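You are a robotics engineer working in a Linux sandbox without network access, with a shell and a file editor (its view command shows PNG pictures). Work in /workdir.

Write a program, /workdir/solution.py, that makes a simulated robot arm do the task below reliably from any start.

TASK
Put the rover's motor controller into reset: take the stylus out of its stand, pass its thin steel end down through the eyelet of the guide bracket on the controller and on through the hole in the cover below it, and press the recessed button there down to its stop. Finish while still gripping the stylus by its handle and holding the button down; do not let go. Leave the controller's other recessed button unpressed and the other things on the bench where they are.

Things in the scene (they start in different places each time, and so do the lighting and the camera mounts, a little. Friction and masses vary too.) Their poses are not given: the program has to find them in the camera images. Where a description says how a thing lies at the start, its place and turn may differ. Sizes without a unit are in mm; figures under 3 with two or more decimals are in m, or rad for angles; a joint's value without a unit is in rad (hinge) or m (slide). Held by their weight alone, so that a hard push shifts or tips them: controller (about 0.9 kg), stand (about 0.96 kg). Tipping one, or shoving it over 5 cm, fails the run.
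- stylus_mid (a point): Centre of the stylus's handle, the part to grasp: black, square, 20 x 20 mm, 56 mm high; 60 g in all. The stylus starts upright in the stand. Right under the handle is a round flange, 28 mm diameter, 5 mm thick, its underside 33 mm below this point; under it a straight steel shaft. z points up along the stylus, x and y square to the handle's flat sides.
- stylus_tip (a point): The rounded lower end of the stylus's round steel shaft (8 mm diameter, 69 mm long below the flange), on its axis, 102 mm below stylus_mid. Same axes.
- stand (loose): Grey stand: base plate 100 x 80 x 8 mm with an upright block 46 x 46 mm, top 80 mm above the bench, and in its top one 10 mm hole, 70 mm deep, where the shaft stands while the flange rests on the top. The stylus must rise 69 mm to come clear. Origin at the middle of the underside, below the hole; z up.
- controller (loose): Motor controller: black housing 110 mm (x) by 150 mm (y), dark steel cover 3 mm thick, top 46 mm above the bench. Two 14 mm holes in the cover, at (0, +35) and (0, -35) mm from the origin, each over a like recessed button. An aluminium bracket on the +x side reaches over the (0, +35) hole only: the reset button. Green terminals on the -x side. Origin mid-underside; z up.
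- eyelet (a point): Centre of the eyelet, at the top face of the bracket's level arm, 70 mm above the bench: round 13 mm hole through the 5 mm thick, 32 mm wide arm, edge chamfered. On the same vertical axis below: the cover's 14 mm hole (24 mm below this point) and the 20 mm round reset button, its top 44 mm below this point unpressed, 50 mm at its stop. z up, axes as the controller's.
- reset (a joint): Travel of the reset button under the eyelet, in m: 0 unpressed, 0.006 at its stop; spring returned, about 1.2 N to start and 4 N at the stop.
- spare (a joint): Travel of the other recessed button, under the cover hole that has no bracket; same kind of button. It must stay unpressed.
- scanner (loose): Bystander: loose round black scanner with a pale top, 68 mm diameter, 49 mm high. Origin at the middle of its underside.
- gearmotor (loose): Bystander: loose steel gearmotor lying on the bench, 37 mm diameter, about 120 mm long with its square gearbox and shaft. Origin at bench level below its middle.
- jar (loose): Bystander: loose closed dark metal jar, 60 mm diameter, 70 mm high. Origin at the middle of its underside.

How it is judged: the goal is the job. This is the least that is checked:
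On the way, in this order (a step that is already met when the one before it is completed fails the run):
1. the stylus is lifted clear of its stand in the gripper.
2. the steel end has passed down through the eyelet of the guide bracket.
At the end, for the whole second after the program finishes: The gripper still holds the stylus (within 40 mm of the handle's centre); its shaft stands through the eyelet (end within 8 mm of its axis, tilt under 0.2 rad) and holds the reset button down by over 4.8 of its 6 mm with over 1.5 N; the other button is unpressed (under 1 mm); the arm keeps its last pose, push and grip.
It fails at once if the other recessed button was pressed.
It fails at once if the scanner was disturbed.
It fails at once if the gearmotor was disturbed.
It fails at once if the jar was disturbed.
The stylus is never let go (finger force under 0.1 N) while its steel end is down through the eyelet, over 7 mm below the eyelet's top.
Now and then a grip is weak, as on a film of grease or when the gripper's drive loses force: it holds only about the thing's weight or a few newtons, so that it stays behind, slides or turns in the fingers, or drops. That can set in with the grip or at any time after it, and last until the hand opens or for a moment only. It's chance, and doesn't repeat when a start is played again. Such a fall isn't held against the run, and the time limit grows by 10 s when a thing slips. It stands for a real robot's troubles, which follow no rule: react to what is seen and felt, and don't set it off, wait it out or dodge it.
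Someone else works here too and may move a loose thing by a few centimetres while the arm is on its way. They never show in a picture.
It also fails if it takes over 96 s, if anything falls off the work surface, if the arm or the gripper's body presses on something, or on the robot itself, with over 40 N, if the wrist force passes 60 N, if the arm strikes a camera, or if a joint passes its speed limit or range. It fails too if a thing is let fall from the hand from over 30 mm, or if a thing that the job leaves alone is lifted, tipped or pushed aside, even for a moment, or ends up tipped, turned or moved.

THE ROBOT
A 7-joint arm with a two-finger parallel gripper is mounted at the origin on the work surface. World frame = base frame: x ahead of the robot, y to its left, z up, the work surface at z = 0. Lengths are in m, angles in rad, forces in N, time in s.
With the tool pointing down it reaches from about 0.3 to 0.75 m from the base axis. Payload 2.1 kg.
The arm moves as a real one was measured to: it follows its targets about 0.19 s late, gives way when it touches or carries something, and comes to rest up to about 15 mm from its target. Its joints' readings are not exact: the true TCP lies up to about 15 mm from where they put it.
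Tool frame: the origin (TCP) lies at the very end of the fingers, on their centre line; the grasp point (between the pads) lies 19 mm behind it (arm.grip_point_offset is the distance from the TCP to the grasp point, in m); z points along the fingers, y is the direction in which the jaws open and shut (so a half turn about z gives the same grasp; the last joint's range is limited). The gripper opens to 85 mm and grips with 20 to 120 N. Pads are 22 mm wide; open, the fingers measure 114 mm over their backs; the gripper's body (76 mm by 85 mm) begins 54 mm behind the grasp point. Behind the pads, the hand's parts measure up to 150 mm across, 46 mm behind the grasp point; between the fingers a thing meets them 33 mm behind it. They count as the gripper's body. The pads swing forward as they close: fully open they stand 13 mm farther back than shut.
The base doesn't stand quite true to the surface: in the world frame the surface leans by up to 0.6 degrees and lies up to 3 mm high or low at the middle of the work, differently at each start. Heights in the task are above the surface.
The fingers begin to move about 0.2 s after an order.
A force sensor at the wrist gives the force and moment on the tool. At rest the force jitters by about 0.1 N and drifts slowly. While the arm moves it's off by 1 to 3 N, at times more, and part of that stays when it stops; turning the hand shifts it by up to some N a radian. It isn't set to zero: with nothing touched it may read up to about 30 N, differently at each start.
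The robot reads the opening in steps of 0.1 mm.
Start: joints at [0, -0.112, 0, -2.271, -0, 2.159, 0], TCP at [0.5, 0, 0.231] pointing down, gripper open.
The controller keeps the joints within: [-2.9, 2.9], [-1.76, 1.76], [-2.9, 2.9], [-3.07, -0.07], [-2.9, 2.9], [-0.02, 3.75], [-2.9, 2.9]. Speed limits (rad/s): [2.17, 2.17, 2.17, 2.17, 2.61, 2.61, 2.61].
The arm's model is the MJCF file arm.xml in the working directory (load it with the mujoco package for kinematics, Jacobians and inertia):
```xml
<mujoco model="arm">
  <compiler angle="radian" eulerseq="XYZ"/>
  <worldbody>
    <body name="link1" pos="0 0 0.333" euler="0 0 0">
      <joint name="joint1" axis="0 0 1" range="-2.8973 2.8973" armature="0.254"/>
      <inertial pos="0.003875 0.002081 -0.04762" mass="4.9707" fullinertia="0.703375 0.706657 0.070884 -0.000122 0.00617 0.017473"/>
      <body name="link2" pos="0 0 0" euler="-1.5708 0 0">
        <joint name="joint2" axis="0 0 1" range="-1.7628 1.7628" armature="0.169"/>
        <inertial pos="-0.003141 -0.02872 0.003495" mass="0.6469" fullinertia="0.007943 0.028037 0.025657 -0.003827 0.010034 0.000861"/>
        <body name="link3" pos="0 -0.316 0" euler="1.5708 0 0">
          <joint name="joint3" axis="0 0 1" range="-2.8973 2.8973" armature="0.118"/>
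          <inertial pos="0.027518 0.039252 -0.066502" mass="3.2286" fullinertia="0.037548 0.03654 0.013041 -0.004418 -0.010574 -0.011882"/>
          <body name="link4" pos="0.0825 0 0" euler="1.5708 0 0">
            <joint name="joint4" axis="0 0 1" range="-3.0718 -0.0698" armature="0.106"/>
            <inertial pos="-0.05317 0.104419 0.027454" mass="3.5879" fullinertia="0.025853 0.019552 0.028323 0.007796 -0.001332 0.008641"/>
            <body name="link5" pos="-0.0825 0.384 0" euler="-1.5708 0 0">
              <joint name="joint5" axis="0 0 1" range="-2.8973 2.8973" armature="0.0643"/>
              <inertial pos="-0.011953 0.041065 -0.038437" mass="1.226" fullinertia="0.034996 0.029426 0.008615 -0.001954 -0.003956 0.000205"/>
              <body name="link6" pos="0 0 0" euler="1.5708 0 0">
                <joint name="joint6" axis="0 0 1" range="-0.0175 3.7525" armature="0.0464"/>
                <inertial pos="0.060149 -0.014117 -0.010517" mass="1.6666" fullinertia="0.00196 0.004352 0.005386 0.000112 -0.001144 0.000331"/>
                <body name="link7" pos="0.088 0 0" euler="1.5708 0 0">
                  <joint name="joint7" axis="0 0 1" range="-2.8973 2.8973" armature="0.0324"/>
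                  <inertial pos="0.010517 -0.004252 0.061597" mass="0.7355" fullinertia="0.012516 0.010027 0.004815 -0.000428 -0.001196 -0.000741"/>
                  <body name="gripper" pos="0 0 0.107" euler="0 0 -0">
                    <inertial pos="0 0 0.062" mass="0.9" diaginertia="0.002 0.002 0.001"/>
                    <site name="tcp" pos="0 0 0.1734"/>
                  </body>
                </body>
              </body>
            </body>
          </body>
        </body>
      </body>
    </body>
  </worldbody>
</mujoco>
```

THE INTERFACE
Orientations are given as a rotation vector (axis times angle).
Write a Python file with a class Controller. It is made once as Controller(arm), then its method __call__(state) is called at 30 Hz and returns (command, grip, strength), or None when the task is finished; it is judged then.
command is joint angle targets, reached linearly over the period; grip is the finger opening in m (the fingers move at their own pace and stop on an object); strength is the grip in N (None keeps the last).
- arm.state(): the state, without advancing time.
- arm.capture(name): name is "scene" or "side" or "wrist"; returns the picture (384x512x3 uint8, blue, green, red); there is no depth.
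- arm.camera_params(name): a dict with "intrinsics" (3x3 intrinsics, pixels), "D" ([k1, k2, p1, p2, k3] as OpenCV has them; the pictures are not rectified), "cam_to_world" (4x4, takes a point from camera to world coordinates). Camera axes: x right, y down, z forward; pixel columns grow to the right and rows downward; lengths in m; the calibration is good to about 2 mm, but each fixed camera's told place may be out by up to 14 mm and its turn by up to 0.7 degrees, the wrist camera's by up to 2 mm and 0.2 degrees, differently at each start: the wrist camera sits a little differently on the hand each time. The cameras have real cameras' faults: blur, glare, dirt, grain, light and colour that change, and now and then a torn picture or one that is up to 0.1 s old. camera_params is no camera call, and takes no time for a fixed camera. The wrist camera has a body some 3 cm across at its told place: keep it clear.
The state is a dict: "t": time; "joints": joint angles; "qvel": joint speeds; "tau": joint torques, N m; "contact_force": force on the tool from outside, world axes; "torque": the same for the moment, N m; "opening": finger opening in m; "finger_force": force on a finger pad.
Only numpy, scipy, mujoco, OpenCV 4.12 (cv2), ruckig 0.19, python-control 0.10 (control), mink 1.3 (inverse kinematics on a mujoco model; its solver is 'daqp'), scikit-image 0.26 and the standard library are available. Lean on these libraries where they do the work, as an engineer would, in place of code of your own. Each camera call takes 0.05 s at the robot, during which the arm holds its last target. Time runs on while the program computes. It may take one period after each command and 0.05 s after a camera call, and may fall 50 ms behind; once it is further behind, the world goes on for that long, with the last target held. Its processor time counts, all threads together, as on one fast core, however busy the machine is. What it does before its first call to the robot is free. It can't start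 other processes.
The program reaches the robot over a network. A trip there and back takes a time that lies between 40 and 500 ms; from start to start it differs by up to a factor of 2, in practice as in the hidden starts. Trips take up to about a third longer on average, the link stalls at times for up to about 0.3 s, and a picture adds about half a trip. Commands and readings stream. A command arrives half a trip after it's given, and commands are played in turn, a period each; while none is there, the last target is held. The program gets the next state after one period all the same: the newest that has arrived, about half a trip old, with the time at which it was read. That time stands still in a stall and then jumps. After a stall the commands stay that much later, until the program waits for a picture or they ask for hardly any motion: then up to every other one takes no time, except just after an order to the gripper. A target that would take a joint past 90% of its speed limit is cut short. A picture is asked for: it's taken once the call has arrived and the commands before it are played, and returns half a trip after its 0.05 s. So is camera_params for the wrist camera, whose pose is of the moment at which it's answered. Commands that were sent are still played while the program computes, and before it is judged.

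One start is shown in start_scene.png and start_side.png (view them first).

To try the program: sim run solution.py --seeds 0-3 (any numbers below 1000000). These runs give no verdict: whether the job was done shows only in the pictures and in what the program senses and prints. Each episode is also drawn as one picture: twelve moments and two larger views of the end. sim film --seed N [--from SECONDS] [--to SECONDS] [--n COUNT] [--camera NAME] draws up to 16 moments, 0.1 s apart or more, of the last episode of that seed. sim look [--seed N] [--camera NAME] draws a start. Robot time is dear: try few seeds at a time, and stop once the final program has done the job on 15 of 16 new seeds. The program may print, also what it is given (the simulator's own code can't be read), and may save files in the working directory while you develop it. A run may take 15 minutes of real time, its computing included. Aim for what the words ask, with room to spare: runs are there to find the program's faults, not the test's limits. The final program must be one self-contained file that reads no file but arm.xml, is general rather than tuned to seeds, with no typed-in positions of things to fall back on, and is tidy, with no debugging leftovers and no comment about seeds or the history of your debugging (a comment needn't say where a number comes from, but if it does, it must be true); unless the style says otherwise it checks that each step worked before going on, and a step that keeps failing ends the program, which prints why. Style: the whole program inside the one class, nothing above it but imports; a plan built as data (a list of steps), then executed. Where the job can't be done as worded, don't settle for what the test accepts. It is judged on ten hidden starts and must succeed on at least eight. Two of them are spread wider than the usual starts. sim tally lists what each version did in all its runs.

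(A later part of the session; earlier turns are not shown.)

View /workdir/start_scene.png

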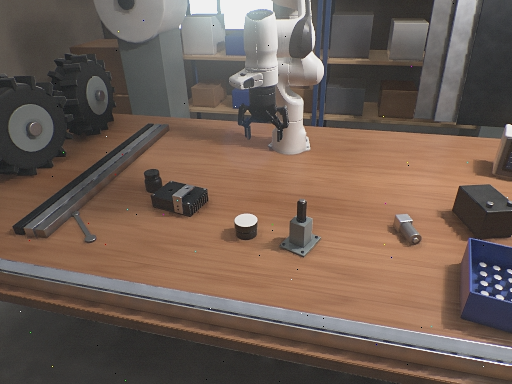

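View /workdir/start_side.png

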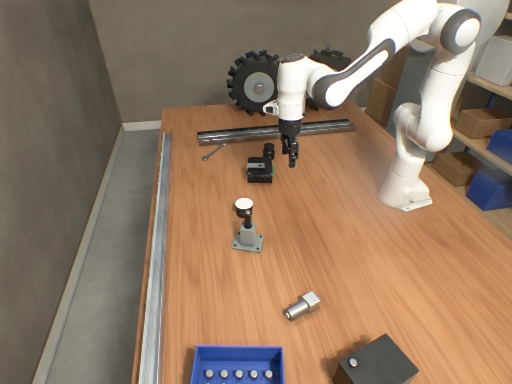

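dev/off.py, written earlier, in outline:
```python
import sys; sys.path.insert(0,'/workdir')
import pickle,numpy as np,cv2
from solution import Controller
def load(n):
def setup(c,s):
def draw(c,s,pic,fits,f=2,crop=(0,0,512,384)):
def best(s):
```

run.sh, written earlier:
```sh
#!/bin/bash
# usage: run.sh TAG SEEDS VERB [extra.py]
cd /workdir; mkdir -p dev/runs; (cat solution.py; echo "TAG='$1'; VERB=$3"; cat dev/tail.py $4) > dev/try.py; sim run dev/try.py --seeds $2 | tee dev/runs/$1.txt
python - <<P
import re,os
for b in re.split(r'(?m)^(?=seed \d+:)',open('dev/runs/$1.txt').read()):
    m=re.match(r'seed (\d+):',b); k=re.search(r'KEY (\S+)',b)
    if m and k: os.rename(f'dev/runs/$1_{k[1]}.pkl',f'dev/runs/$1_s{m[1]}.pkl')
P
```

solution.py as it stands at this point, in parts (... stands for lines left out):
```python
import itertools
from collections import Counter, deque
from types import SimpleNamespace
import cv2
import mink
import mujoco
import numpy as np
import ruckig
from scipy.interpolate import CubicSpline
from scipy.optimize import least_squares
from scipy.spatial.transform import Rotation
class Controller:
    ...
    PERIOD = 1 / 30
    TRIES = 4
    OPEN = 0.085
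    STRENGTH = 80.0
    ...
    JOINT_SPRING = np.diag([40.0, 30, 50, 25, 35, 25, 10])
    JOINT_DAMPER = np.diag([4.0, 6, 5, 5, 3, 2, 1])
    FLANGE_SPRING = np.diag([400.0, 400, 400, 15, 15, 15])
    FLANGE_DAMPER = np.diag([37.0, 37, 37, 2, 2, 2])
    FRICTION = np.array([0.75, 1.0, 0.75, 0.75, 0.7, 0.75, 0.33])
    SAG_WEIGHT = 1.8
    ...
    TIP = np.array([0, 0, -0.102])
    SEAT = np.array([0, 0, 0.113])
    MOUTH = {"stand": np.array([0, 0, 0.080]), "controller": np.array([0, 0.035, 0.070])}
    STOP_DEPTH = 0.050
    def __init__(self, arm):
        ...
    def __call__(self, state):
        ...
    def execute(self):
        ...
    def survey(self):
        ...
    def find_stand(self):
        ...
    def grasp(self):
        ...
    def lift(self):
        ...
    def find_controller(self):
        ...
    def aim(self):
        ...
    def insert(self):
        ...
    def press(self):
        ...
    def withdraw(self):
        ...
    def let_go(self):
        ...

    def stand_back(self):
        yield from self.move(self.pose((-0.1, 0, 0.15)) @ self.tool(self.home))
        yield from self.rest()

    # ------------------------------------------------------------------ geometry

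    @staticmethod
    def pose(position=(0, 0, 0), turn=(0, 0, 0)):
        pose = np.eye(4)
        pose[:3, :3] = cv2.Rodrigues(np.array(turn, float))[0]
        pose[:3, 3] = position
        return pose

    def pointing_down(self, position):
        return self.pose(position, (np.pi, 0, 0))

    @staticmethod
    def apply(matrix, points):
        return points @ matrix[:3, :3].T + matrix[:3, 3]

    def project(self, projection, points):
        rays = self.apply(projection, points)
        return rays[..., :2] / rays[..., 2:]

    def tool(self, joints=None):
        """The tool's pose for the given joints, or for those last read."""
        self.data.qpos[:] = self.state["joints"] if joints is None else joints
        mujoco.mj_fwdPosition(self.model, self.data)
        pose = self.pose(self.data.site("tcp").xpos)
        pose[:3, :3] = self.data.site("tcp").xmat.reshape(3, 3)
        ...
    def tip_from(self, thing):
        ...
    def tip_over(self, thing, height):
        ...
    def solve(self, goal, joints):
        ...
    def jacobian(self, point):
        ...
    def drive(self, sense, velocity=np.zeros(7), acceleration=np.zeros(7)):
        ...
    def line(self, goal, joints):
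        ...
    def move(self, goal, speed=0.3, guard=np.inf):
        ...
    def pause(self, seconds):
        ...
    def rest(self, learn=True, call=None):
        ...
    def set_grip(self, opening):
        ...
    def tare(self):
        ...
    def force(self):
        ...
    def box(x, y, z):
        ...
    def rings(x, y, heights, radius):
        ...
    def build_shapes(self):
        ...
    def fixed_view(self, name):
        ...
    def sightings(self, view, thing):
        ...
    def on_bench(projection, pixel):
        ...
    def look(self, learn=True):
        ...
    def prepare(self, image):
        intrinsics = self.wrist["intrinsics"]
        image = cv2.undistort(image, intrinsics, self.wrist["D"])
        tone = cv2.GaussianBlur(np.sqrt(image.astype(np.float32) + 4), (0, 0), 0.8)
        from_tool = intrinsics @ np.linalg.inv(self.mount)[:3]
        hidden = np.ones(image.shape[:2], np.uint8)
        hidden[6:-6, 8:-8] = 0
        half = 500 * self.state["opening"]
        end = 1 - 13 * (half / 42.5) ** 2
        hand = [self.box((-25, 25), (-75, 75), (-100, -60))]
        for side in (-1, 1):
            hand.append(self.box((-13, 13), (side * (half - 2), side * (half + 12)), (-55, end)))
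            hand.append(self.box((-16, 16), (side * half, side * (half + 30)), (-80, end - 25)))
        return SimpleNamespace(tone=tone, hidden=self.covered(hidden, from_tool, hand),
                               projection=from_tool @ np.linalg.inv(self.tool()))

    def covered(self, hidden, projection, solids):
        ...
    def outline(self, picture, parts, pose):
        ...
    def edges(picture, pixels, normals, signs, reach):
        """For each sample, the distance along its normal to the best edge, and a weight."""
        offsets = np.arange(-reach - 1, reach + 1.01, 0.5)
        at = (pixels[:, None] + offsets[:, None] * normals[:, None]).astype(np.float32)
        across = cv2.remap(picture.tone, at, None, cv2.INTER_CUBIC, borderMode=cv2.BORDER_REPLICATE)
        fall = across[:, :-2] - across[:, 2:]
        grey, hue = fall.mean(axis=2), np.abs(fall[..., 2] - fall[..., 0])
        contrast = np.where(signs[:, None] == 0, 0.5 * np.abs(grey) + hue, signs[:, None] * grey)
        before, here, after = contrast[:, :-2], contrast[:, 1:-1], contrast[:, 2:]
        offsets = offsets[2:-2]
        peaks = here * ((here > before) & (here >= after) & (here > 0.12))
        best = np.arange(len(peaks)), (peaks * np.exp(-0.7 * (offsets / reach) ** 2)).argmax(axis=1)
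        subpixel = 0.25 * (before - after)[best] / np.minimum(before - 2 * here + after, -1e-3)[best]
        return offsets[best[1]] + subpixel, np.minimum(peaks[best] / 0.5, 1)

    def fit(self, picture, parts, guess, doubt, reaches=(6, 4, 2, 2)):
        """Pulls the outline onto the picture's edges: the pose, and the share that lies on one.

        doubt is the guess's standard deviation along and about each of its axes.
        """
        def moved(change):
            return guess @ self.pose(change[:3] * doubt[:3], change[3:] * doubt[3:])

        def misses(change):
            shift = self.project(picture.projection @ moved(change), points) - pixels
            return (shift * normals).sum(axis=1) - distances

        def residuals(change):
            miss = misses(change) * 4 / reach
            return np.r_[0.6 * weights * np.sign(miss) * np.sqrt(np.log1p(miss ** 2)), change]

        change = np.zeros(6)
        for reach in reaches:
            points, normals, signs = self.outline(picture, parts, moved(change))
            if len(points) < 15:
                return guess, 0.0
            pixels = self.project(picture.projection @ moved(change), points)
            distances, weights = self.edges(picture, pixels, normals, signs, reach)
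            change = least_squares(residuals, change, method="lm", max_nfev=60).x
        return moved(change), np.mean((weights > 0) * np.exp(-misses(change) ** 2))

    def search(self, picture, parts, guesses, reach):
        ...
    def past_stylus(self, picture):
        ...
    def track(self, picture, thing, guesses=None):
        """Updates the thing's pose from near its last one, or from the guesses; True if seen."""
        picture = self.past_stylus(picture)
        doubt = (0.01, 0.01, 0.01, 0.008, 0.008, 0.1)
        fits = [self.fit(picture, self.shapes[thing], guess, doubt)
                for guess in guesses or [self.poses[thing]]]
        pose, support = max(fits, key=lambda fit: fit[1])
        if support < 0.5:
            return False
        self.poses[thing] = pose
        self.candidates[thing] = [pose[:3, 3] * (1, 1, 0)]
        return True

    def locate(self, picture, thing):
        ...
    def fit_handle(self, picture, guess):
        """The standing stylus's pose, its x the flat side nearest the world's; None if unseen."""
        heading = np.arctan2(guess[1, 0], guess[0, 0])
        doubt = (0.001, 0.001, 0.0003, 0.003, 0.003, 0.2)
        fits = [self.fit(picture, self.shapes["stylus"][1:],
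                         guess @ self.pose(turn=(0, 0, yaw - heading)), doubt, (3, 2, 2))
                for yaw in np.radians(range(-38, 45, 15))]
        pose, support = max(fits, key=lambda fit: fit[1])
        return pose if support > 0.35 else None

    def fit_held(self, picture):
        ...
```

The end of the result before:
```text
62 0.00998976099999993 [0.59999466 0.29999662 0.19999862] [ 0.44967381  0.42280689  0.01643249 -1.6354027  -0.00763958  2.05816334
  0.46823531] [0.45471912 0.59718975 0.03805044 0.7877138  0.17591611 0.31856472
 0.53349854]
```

```bash
cd /workdir; dev/run.sh a 0,1 1; python dev/off.py a_s0 a_s1
```

View /workdir/dev/v.png

```text
seed 0: ran (32.86 s, 1.63 s of it while the program computed)
  peaks (forces smoothed over 0.04 s; joint_speed as a share of its limit): {'wrist_N': 8.86, 'joint_speed': 0.35}
  printed:
      0.2 s  survey: done
      4.9 s  find stand: done
     13.3 s  grasp: done
     16.4 s  lift: done
     19.6 s  find controller: done
          tip 21.4 [ 2.   0.2 11.6] F [ 1.   0.1 -0.5] held [  1.1  -0.6 -18.6] ff 78.1 19.0
          tip 22.8 [ 0.   0.7 11.8] F [ 1.1  0.1 -0.7] held [  1.3  -0.6 -18.4] ff 78.1 19.0
     22.8 s  aim: done
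          tip 25.7 [  0.6  -0.8 -36.7] F [-0.  -0.   0.2] held [  1.3  -0.9 -18. ] ff 78.1 19.0
     25.7 s  insert: done
          tip 27.8 [  1.1   0.  -49.4] F [ 0.4 -0.3  1.8] held [  1.3  -0.9 -18. ] ff 78.1 19.0
          tip 28.9 [ -0.4  -0.4 -51.9] F [ 0.8 -0.2  3.1] held [  1.3  -0.9 -18. ] ff 78.2 19.0
          tip 30.1 [ -1.4  -0.6 -54.3] F [2.9 0.2 5.9] held [  1.3  -0.9 -18. ] ff 78.7 19.0
          tip 31.2 [ -1.4  -0.6 -54.5] F [3.2 0.  9.2] held [  1.3  -0.9 -18. ] ff 78.9 19.0
     31.2 s  press: done
    KEY -7107.27
seed 1: ran (33.37 s, 1.83 s of it while the program computed)
  peaks (forces smoothed over 0.04 s; joint_speed as a share of its limit): {'wrist_N': 8.9, 'joint_speed': 0.27}
  printed:
      0.2 s  survey: done
      4.6 s  find stand: done
     13.6 s  grasp: done
     16.8 s  lift: done
     19.6 s  find controller: done
          tip 21.7 [-0.7 -3.5  9.7] F [ 0.6  0.1 -0.8] held [  0.3   0.9 -18.8] ff 77.0 19.3
          tip 23.0 [-0.8 -0.4 12.5] F [ 0.4  0.2 -1. ] held [  0.2   0.9 -19.2] ff 77.0 19.3
     23.0 s  aim: done
          tip 25.9 [  1.1  -0.6 -35.9] F [0.  0.2 0.1] held [  1.3   0.2 -19.2] ff 77.1 19.3
     25.9 s  insert: done
          tip 28.1 [  0.7  -0.9 -48.7] F [0.5 0.4 2.3] held [  1.3   0.2 -19.2] ff 77.1 19.3
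          tip 29.2 [ -0.9  -1.  -50.7] F [0.6 0.3 3.1] held [  1.3   0.2 -19.2] ff 77.3 19.3
          tip 30.5 [ -1.5  -1.  -52.4] F [2.2 2.1 6.1] held [  1.3   0.2 -19.2] ff 77.7 19.3
          tip 31.7 [ -1.5  -1.  -52.5] F [2.3 2.2 9.2] held [  1.3   0.2 -19.2] ff 77.9 19.3
     31.7 s  press: done
    KEY -7107.29
seed 0 drawn, picture: /workdir/pics/film_5_0.png
seed 1 drawn, picture: /workdir/pics/film_5_1.png
2 run
0 4.9 [(9, '[620.53 286.58   9.79]', '[-1.49 -0.16]', 0.82)]
1 7.0 [(9, '[618.01 286.62  10.38]', '[-1.67  0.02]', 0.82), (3, '[-1.59 -1.01 44.47]', '[-1.75  0.09]', 0.6)]
2 10.9 [(9, '[615.45 288.33  11.12]', '[-1.8   0.28]', 0.82)]
3 12.2 [(9, '[615.28 288.68  11.23]', '[-1.63  0.33]', 0.81)]
4 14.0 [(2, '[ -0.38   0.6  -19.55]', '[-0.59  0.93]', 0.31)]
5 16.4 [(2, '[  0.11  -0.76 -18.97]', '[-1.83  0.61]', 0.75)]
6 19.6 [(2, '[  0.48  -1.07 -18.86]', '[0.63 0.07]', 0.59), (8, '[ 474.03 -183.59    8.78]', '[-0.45  0.28]', 0.61)]
7 21.4 [(2, '[  1.14  -0.56 -18.62]', '[-0.14  0.29]', 0.42), (8, '[ 474.18 -182.7     8.12]', '[-1.33  0.03]', 0.6)]
8 22.8 [(2, '[  1.31  -0.55 -18.38]', '[-1.29  0.05]', 0.42), (8, '[ 474.44 -182.67    8.47]', '[-1.92 -0.05]', 0.62)]
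9 25.7 [(2, '[  1.32  -0.86 -18.05]', '[-1.47 -0.07]', 0.36), (8, '[ 474.25 -181.36    8.74]', '[-2.6   0.16]', 0.64)]
10 27.8 [(8, '[ 474.07 -180.81    8.96]', '[-3.09  0.43]', 0.61)]
11 28.9 [(8, '[ 473.9  -180.68    9.07]', '[-3.39  0.63]', 0.65)]
12 30.1 [(8, '[ 473.45 -180.49    9.01]', '[-3.51  0.52]', 0.64)]
13 31.2 [(8, '[ 473.38 -180.46    8.92]', '[-3.57  0.44]', 0.63)]
0 4.6 [(9, '[473.35 -61.82   2.67]', '[-1.12  0.77]', 0.75)]
1 6.7 [(9, '[471.14 -60.23   3.93]', '[-0.88  1.08]', 0.73), (3, '[-2.07 -1.91 43.14]', '[-0.84  1.11]', 0.55)]
2 10.6 [(9, '[468.95 -58.76   4.43]', '[-1.17  0.88]', 0.7)]
3 12.0 [(9, '[469.   -58.67   5.03]', '[-1.42  0.81]', 0.7)]
4 14.3 [(2, '[  0.46  -0.65 -19.23]', '[-1.46  1.08]', 0.44)]
5 16.8 [(2, '[ -0.01   0.87 -18.8 ]', '[-1.08  1.11]', 0.86)]
6 19.6 [(2, '[  0.26   0.81 -18.45]', '[0.07 0.05]', 0.83), (8, '[444.88 226.42   6.38]', '[-1.17  0.1 ]', 0.82)]
7 21.7 [(2, '[  0.35   0.86 -18.77]', '[-0.82  0.19]', 0.88), (8, '[443.55 229.3    8.41]', '[-1.53 -0.11]', 0.86)]
8 23.0 [(2, '[  0.2    0.88 -19.17]', '[-1.48 -0.04]', 0.87), (8, '[443.96 229.56   8.31]', '[-1.79 -0.25]', 0.88)]
9 25.9 [(2, '[  1.25   0.21 -19.24]', '[-0.84 -0.3 ]', 0.59), (8, '[442.4  229.97   8.07]', '[-1.95 -0.25]', 0.86)]
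10 28.1 [(8, '[441.75 230.28   8.14]', '[-1.97 -0.16]', 0.88)]
11 29.2 [(8, '[441.73 230.25   8.19]', '[-2.04 -0.06]', 0.88)]
12 30.5 [(8, '[441.43 230.13   8.  ]', '[-1.95 -0.12]', 0.87)]
13 31.7 [(8, '[441.31 230.     7.9 ]', '[-1.89 -0.03]', 0.89)]
```

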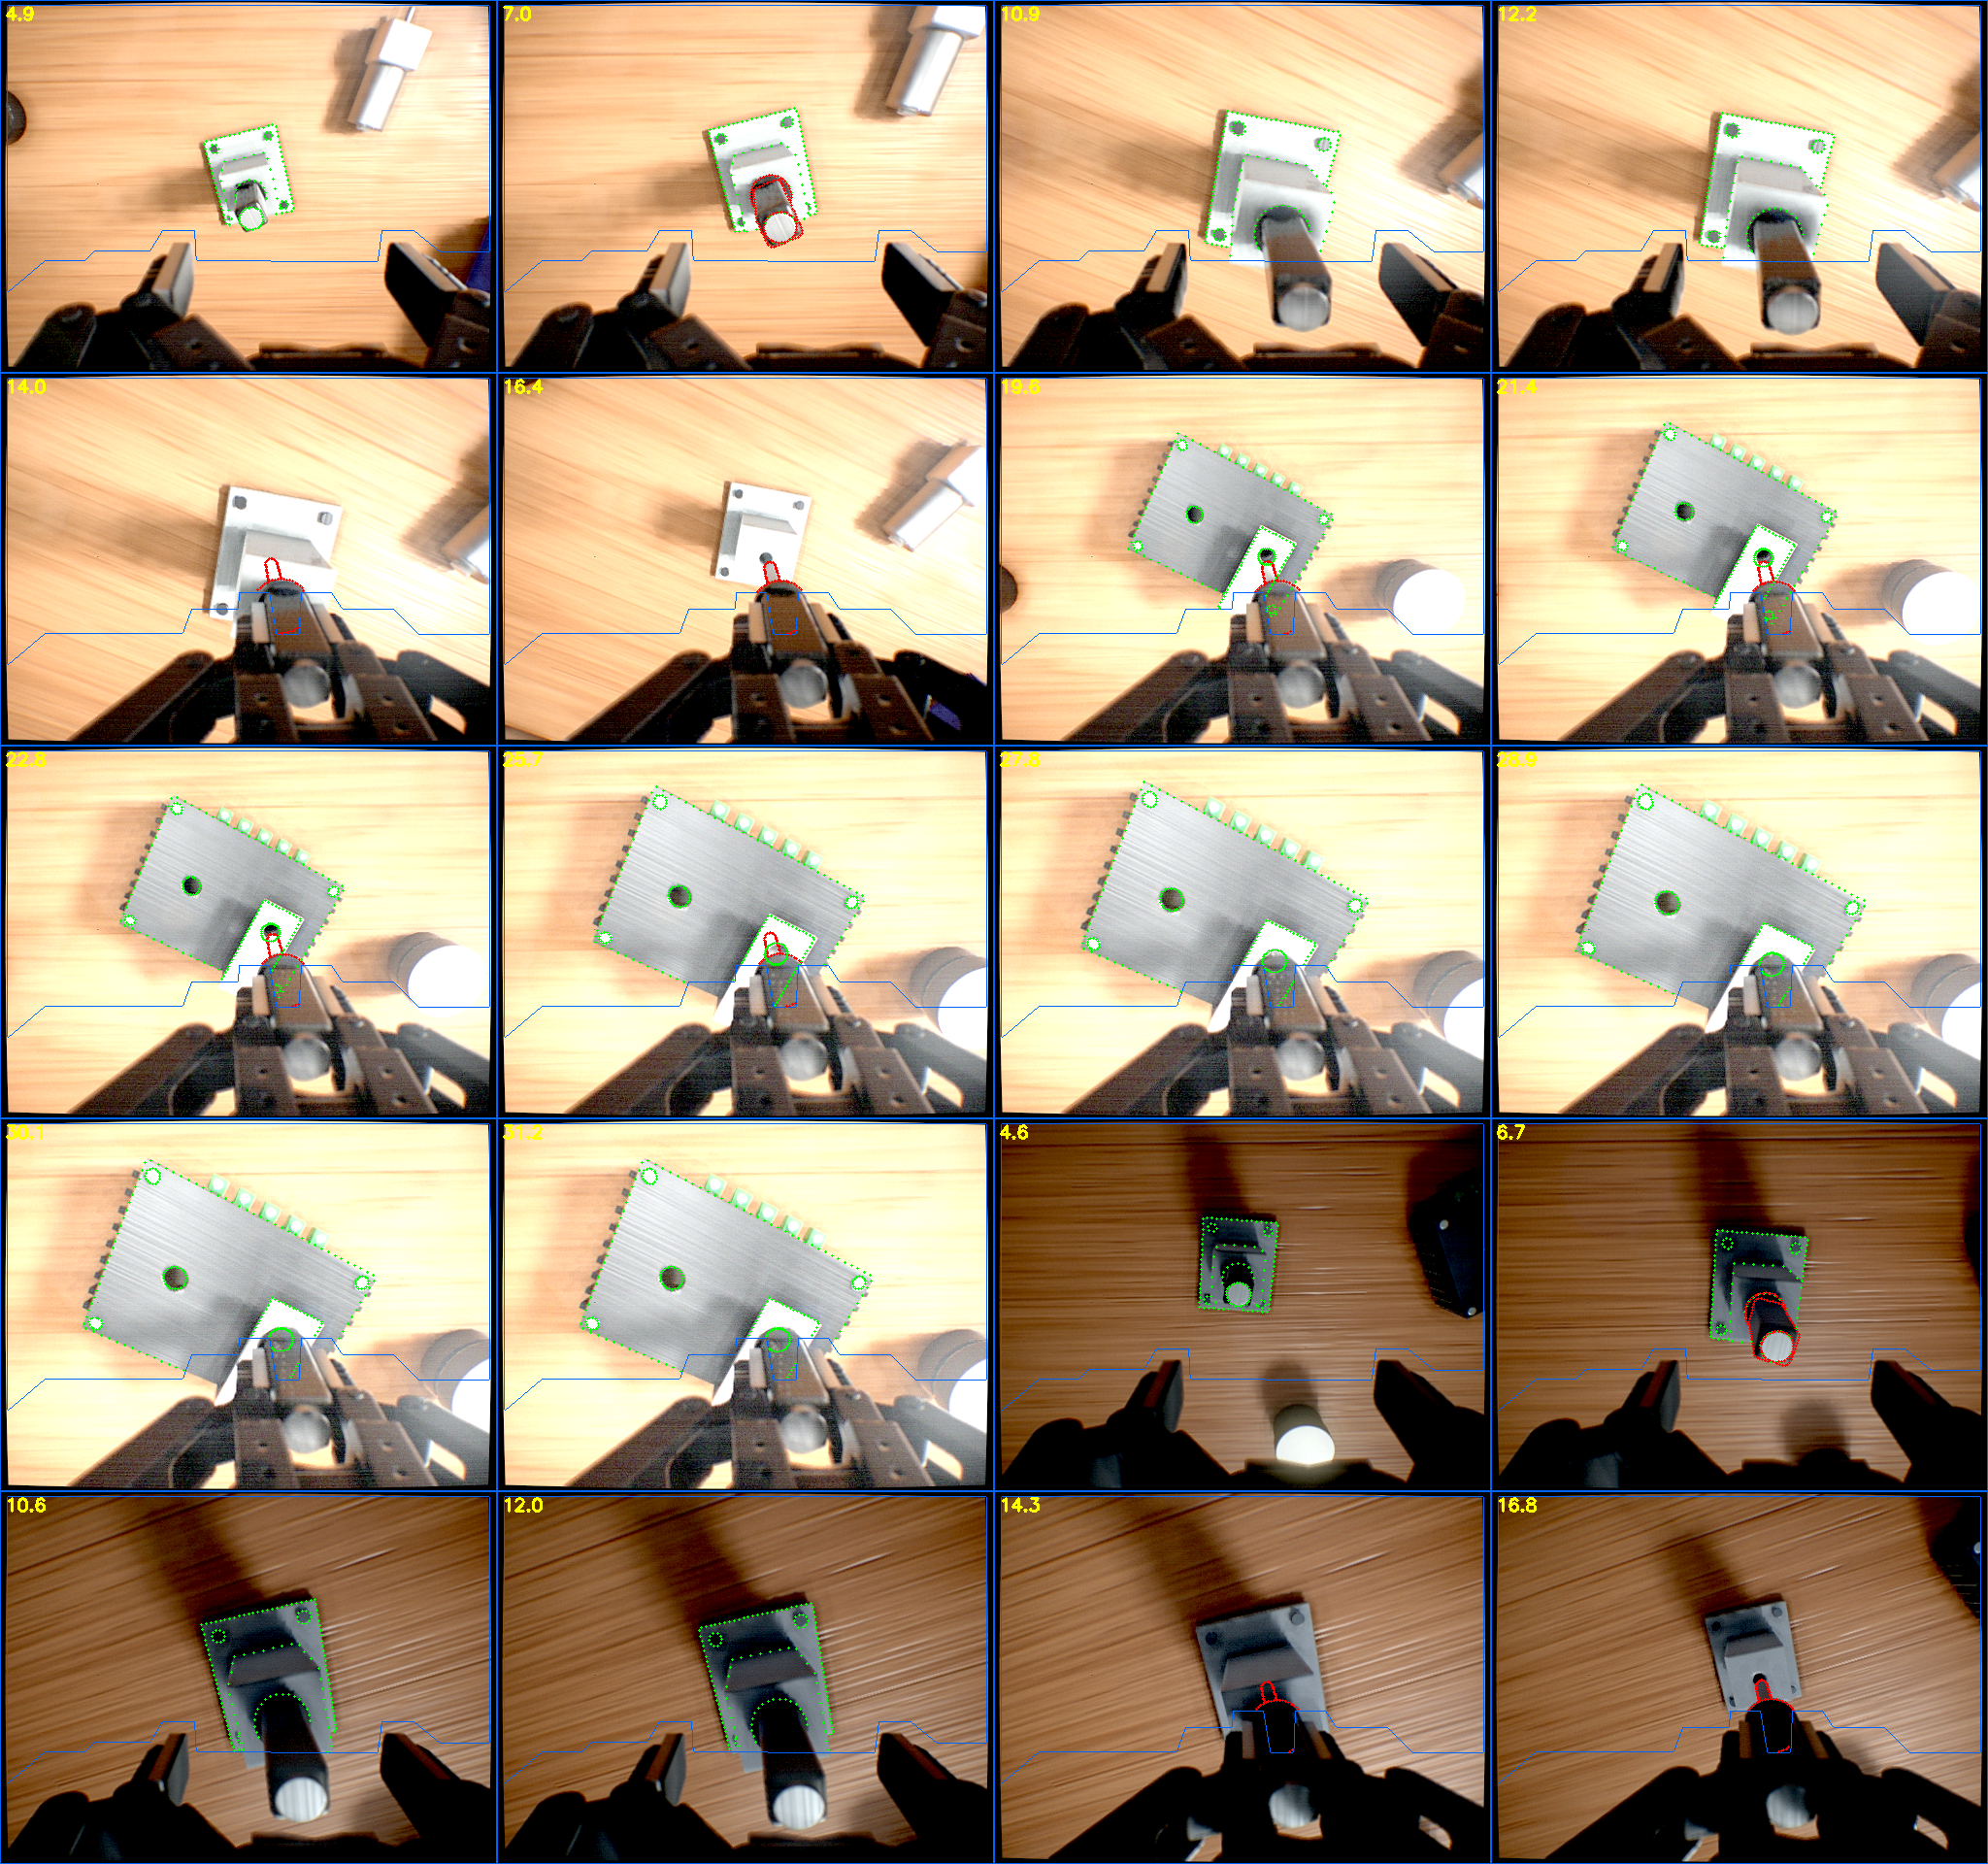

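```bash
cd /workdir; cat > dev/ed.py <<'E'
import re
class Ed:
    def __init__(s): s.t=open('/workdir/solution.py').read()
    def rep(s,a,b):
        assert s.t.count(a)==1,(s.t.count(a),a); s.t=s.t.replace(a,b)
    def fn(s,name,new):
        m=re.search(r'(?ms)^(    @staticmethod\n)?    def %s\(.*?(?=^    (def |@|# ---)|\Z)'%name,s.t); assert m,name
        s.t=s.t[:m.start()]+(new.strip('\n')+'\n\n' if new else '')+s.t[m.end():]
    def save(s): open('/workdir/solution.py','w').write(s.t.rstrip()+'\n')
E
cd dev; python - <<'E'
from ed import Ed
e=Ed()
e.rep('''        hand = [self.box((-25, 25), (-75, 75), (-100, -60))]
        for side in (-1, 1):
            hand.append(self.box((-13, 13), (side * (half - 2), side * (half + 12)), (-55, end)))
            hand.append(self.box((-16, 16), (side * half, side * (half + 30)), (-80, end - 25)))
''','''        hand = [self.box((-10, 10), (-75, 75), (-100, -73))]
        for side in (-1, 1):
            hand.append(self.box((-11, 11), (side * (half - 2), side * (half + 13)), (-55, end)))
            hand.append(self.box((-16, 16), (side * half, side * (half + 30)), (-80, end - 36)))
''')
e.rep("end = 1 - 13 *","end = -13 *")
e.rep('''the distance along its normal to the best edge, and a weight."""''','''the best edge along its normal: its distance, weight and sign."""''')
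e.rep('''        return offsets[best[1]] + subpixel, np.minimum(peaks[best] / 0.5, 1)
''','''        weights = np.minimum(peaks[best] / 0.5, 1)
        return offsets[best[1]] + subpixel, weights, np.tanh(grey[:, 1:-1][best])
''')
e.rep("change[3:] * doubt[3:])","change[3:6] * doubt[3:])")
e.rep("(shift * normals).sum(axis=1) - distances","(shift * normals).sum(axis=1) + 0.5 * change[6] * signs - distances")
e.rep("change = np.zeros(6)","change = np.zeros(7)")
e.rep("distances, weights = self.edges","distances, weights, signs = self.edges")
e.rep('''about each of its axes.
''','''about each of its axes. A seventh
        unknown is how far bright areas bleed into dark ones.
''')
e.rep('''        fits = [self.fit(picture, self.shapes[thing], guess, doubt)
''','''        fits = [self.fit(picture, self.shapes[thing], self.levelled(guess), doubt)
''')
e.rep('''    @staticmethod
    def apply(''','''    @staticmethod
    def heading(vector):
        return np.arctan2(vector[1], vector[0])

    def levelled(self, pose):
        return self.pose(pose[:3, 3], (0, 0, self.heading(pose[:, 0])))

    @staticmethod
    def apply(''')
e.rep("np.arctan2(guess[1, 0], guess[0, 0])","self.heading(guess[:, 0])")
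e.save()
E
cat > b.py <<'E'
from off import *
tiles=[]
for n in ('a_s0','a_s1'):
    r,c=load(n); h0=r['shots'][4]['held']
    for i,s in enumerate(r['shots']):
        pic=setup(c,s); th='stand' if i<6 else 'controller'
        g=[T for p,T,q in best(s) if len(p)>5]; o=''
        if g:
            T,q=c.fit(c.past_stylus(pic),c.shapes[th],c.levelled(g[0]),(.01,.01,.01,.008,.008,.1)); o=f'{c.apply(T,c.MOUTH[th])*1000} {T[:2,2]*57.3} {q:.2f}'
        if i>=4:
            T,q=c.fit(pic,c.shapes['stylus'][(i==4 or i>8):],c.tool()@h0,(.002,.002,.002,.005,.02,.003)); H=np.linalg.inv(c.tool())@T
            o+=f'  held {H[:3,3]*1000} {H[:2,2]*57.3} tip {c.apply(H,c.TIP)*1000} {q:.2f}'
            if i in(5,6,8,13): tiles.append(draw(c,s,pic,[(c.shapes['stylus'],T)],4,(240,170,125,190)))
        print(i,o)
sheet(tiles,4)
E
cd ..; python dev/b.py
```

View /workdir/dev/v.png

```text
0 [618.6  286.41  89.32] [-1.46 -0.12] 0.82
1 [615.88 286.7   89.71] [-1.54  0.04] 0.81
2 [613.18 288.72  91.28] [-1.51  0.34] 0.76
3 [613.26 289.18  91.04] [-1.39  0.31] 0.73
4   held [ -0.87   0.68 -19.27] [0.58 0.01] tip [-1.91  0.66 82.72] 0.40
5   held [ -0.57  -0.61 -19.82] [-0.25 -0.12] tip [-0.12 -0.4  82.18] 0.64
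6 [ 488.87 -151.73   79.02] [-0.9   0.33] 0.70  held [  0.66  -0.79 -20.02] [0.96 0.08] tip [-1.06 -0.94 81.97] 0.46
7 [ 488.29 -150.77   78.69] [-1.17  0.27] 0.68  held [  0.34  -0.62 -20.37] [ 0.78 -0.06] tip [-1.04 -0.51 81.62] 0.41
8 [ 488.08 -150.83   78.98] [-1.07  0.3 ] 0.66  held [  0.51  -0.65 -20.21] [ 0.9  -0.11] tip [-1.09 -0.45 81.77] 0.42
9 [ 487.42 -149.82   78.7 ] [-1.42  0.17] 0.60  held [  0.4   -0.56 -20.46] [ 1.01 -0.15] tip [-1.4  -0.3  81.53] 0.52
10 [ 487.61 -148.2    79.1 ] [-0.63  1.11] 0.61  held [  0.64  -0.67 -19.81] [ 1.26 -0.11] tip [-1.61 -0.46 82.17] 0.46
11 [ 487.65 -148.36   78.71] [-0.65  1.05] 0.61  held [  0.67  -0.63 -19.9 ] [ 1.17 -0.08] tip [-1.41 -0.49 82.08] 0.52
12 [ 487.08 -148.25   78.4 ] [-0.63  1.11] 0.62  held [  0.23  -0.63 -18.56] [-0.34  0.02] tip [ 0.84 -0.65 83.43] 0.58
13 [ 487.01 -148.23   78.54] [-0.56  1.03] 0.61  held [  0.64  -0.65 -18.69] [ 0.07 -0.05] tip [ 0.51 -0.57 83.31] 0.58
0 [471.53 -60.72  83.69] [-1.18  0.79] 0.76
1 [469.53 -58.86  84.8 ] [-0.92  1.02] 0.76
2 [467.68 -57.6   85.97] [-0.52  0.8 ] 0.72
3 [467.61 -57.5   86.78] [-0.54  0.8 ] 0.74
4   held [  0.13   0.7  -19.89] [ 0.95 -0.07] tip [-1.55  0.81 82.09] 0.20
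5   held [ -0.85   1.04 -21.14] [ 0.05 -0.08] tip [-0.93  1.19 80.86] 0.59
6 [427.77 257.88  75.89] [-1.23  0.14] 0.82  held [ -0.21   1.   -19.38] [0.   0.07] tip [-0.21  0.88 82.62] 0.54
7 [426.25 260.5   78.29] [-0.92 -0.06] 0.83  held [ -0.53   1.2  -22.28] [ 0.7  -0.02] tip [-1.77  1.24 79.71] 0.74
8 [426.46 260.68  78.07] [-0.97 -0.05] 0.86  held [ -0.05   0.89 -19.94] [ 0.38 -0.11] tip [-0.73  1.08 82.06] 0.53
9 [424.7  260.98  77.74] [-1.08 -0.17] 0.82  held [  0.1    0.73 -19.41] [-0.55 -0.03] tip [ 1.09  0.78 82.58] 0.31
10 [423.92 261.39  77.68] [-1.21 -0.08] 0.83  held [ -0.02   0.91 -19.14] [0.   0.02] tip [-0.02  0.88 82.86] 0.33
11 [423.83 261.41  77.68] [-1.17 -0.06] 0.85  held [  0.23   0.82 -19.01] [-0.42  0.01] tip [ 0.98  0.81 82.99] 0.42
12 [423.67 261.27  77.52] [-0.96 -0.01] 0.84  held [ -0.04   1.09 -21.56] [ 0.9  -0.04] tip [-1.64  1.16 80.42] 0.61
13 [423.57 261.24  77.43] [-1.01  0.02] 0.84  held [ -0.06   1.09 -21.68] [ 0.74 -0.05] tip [-1.38  1.17 80.31] 0.62
```

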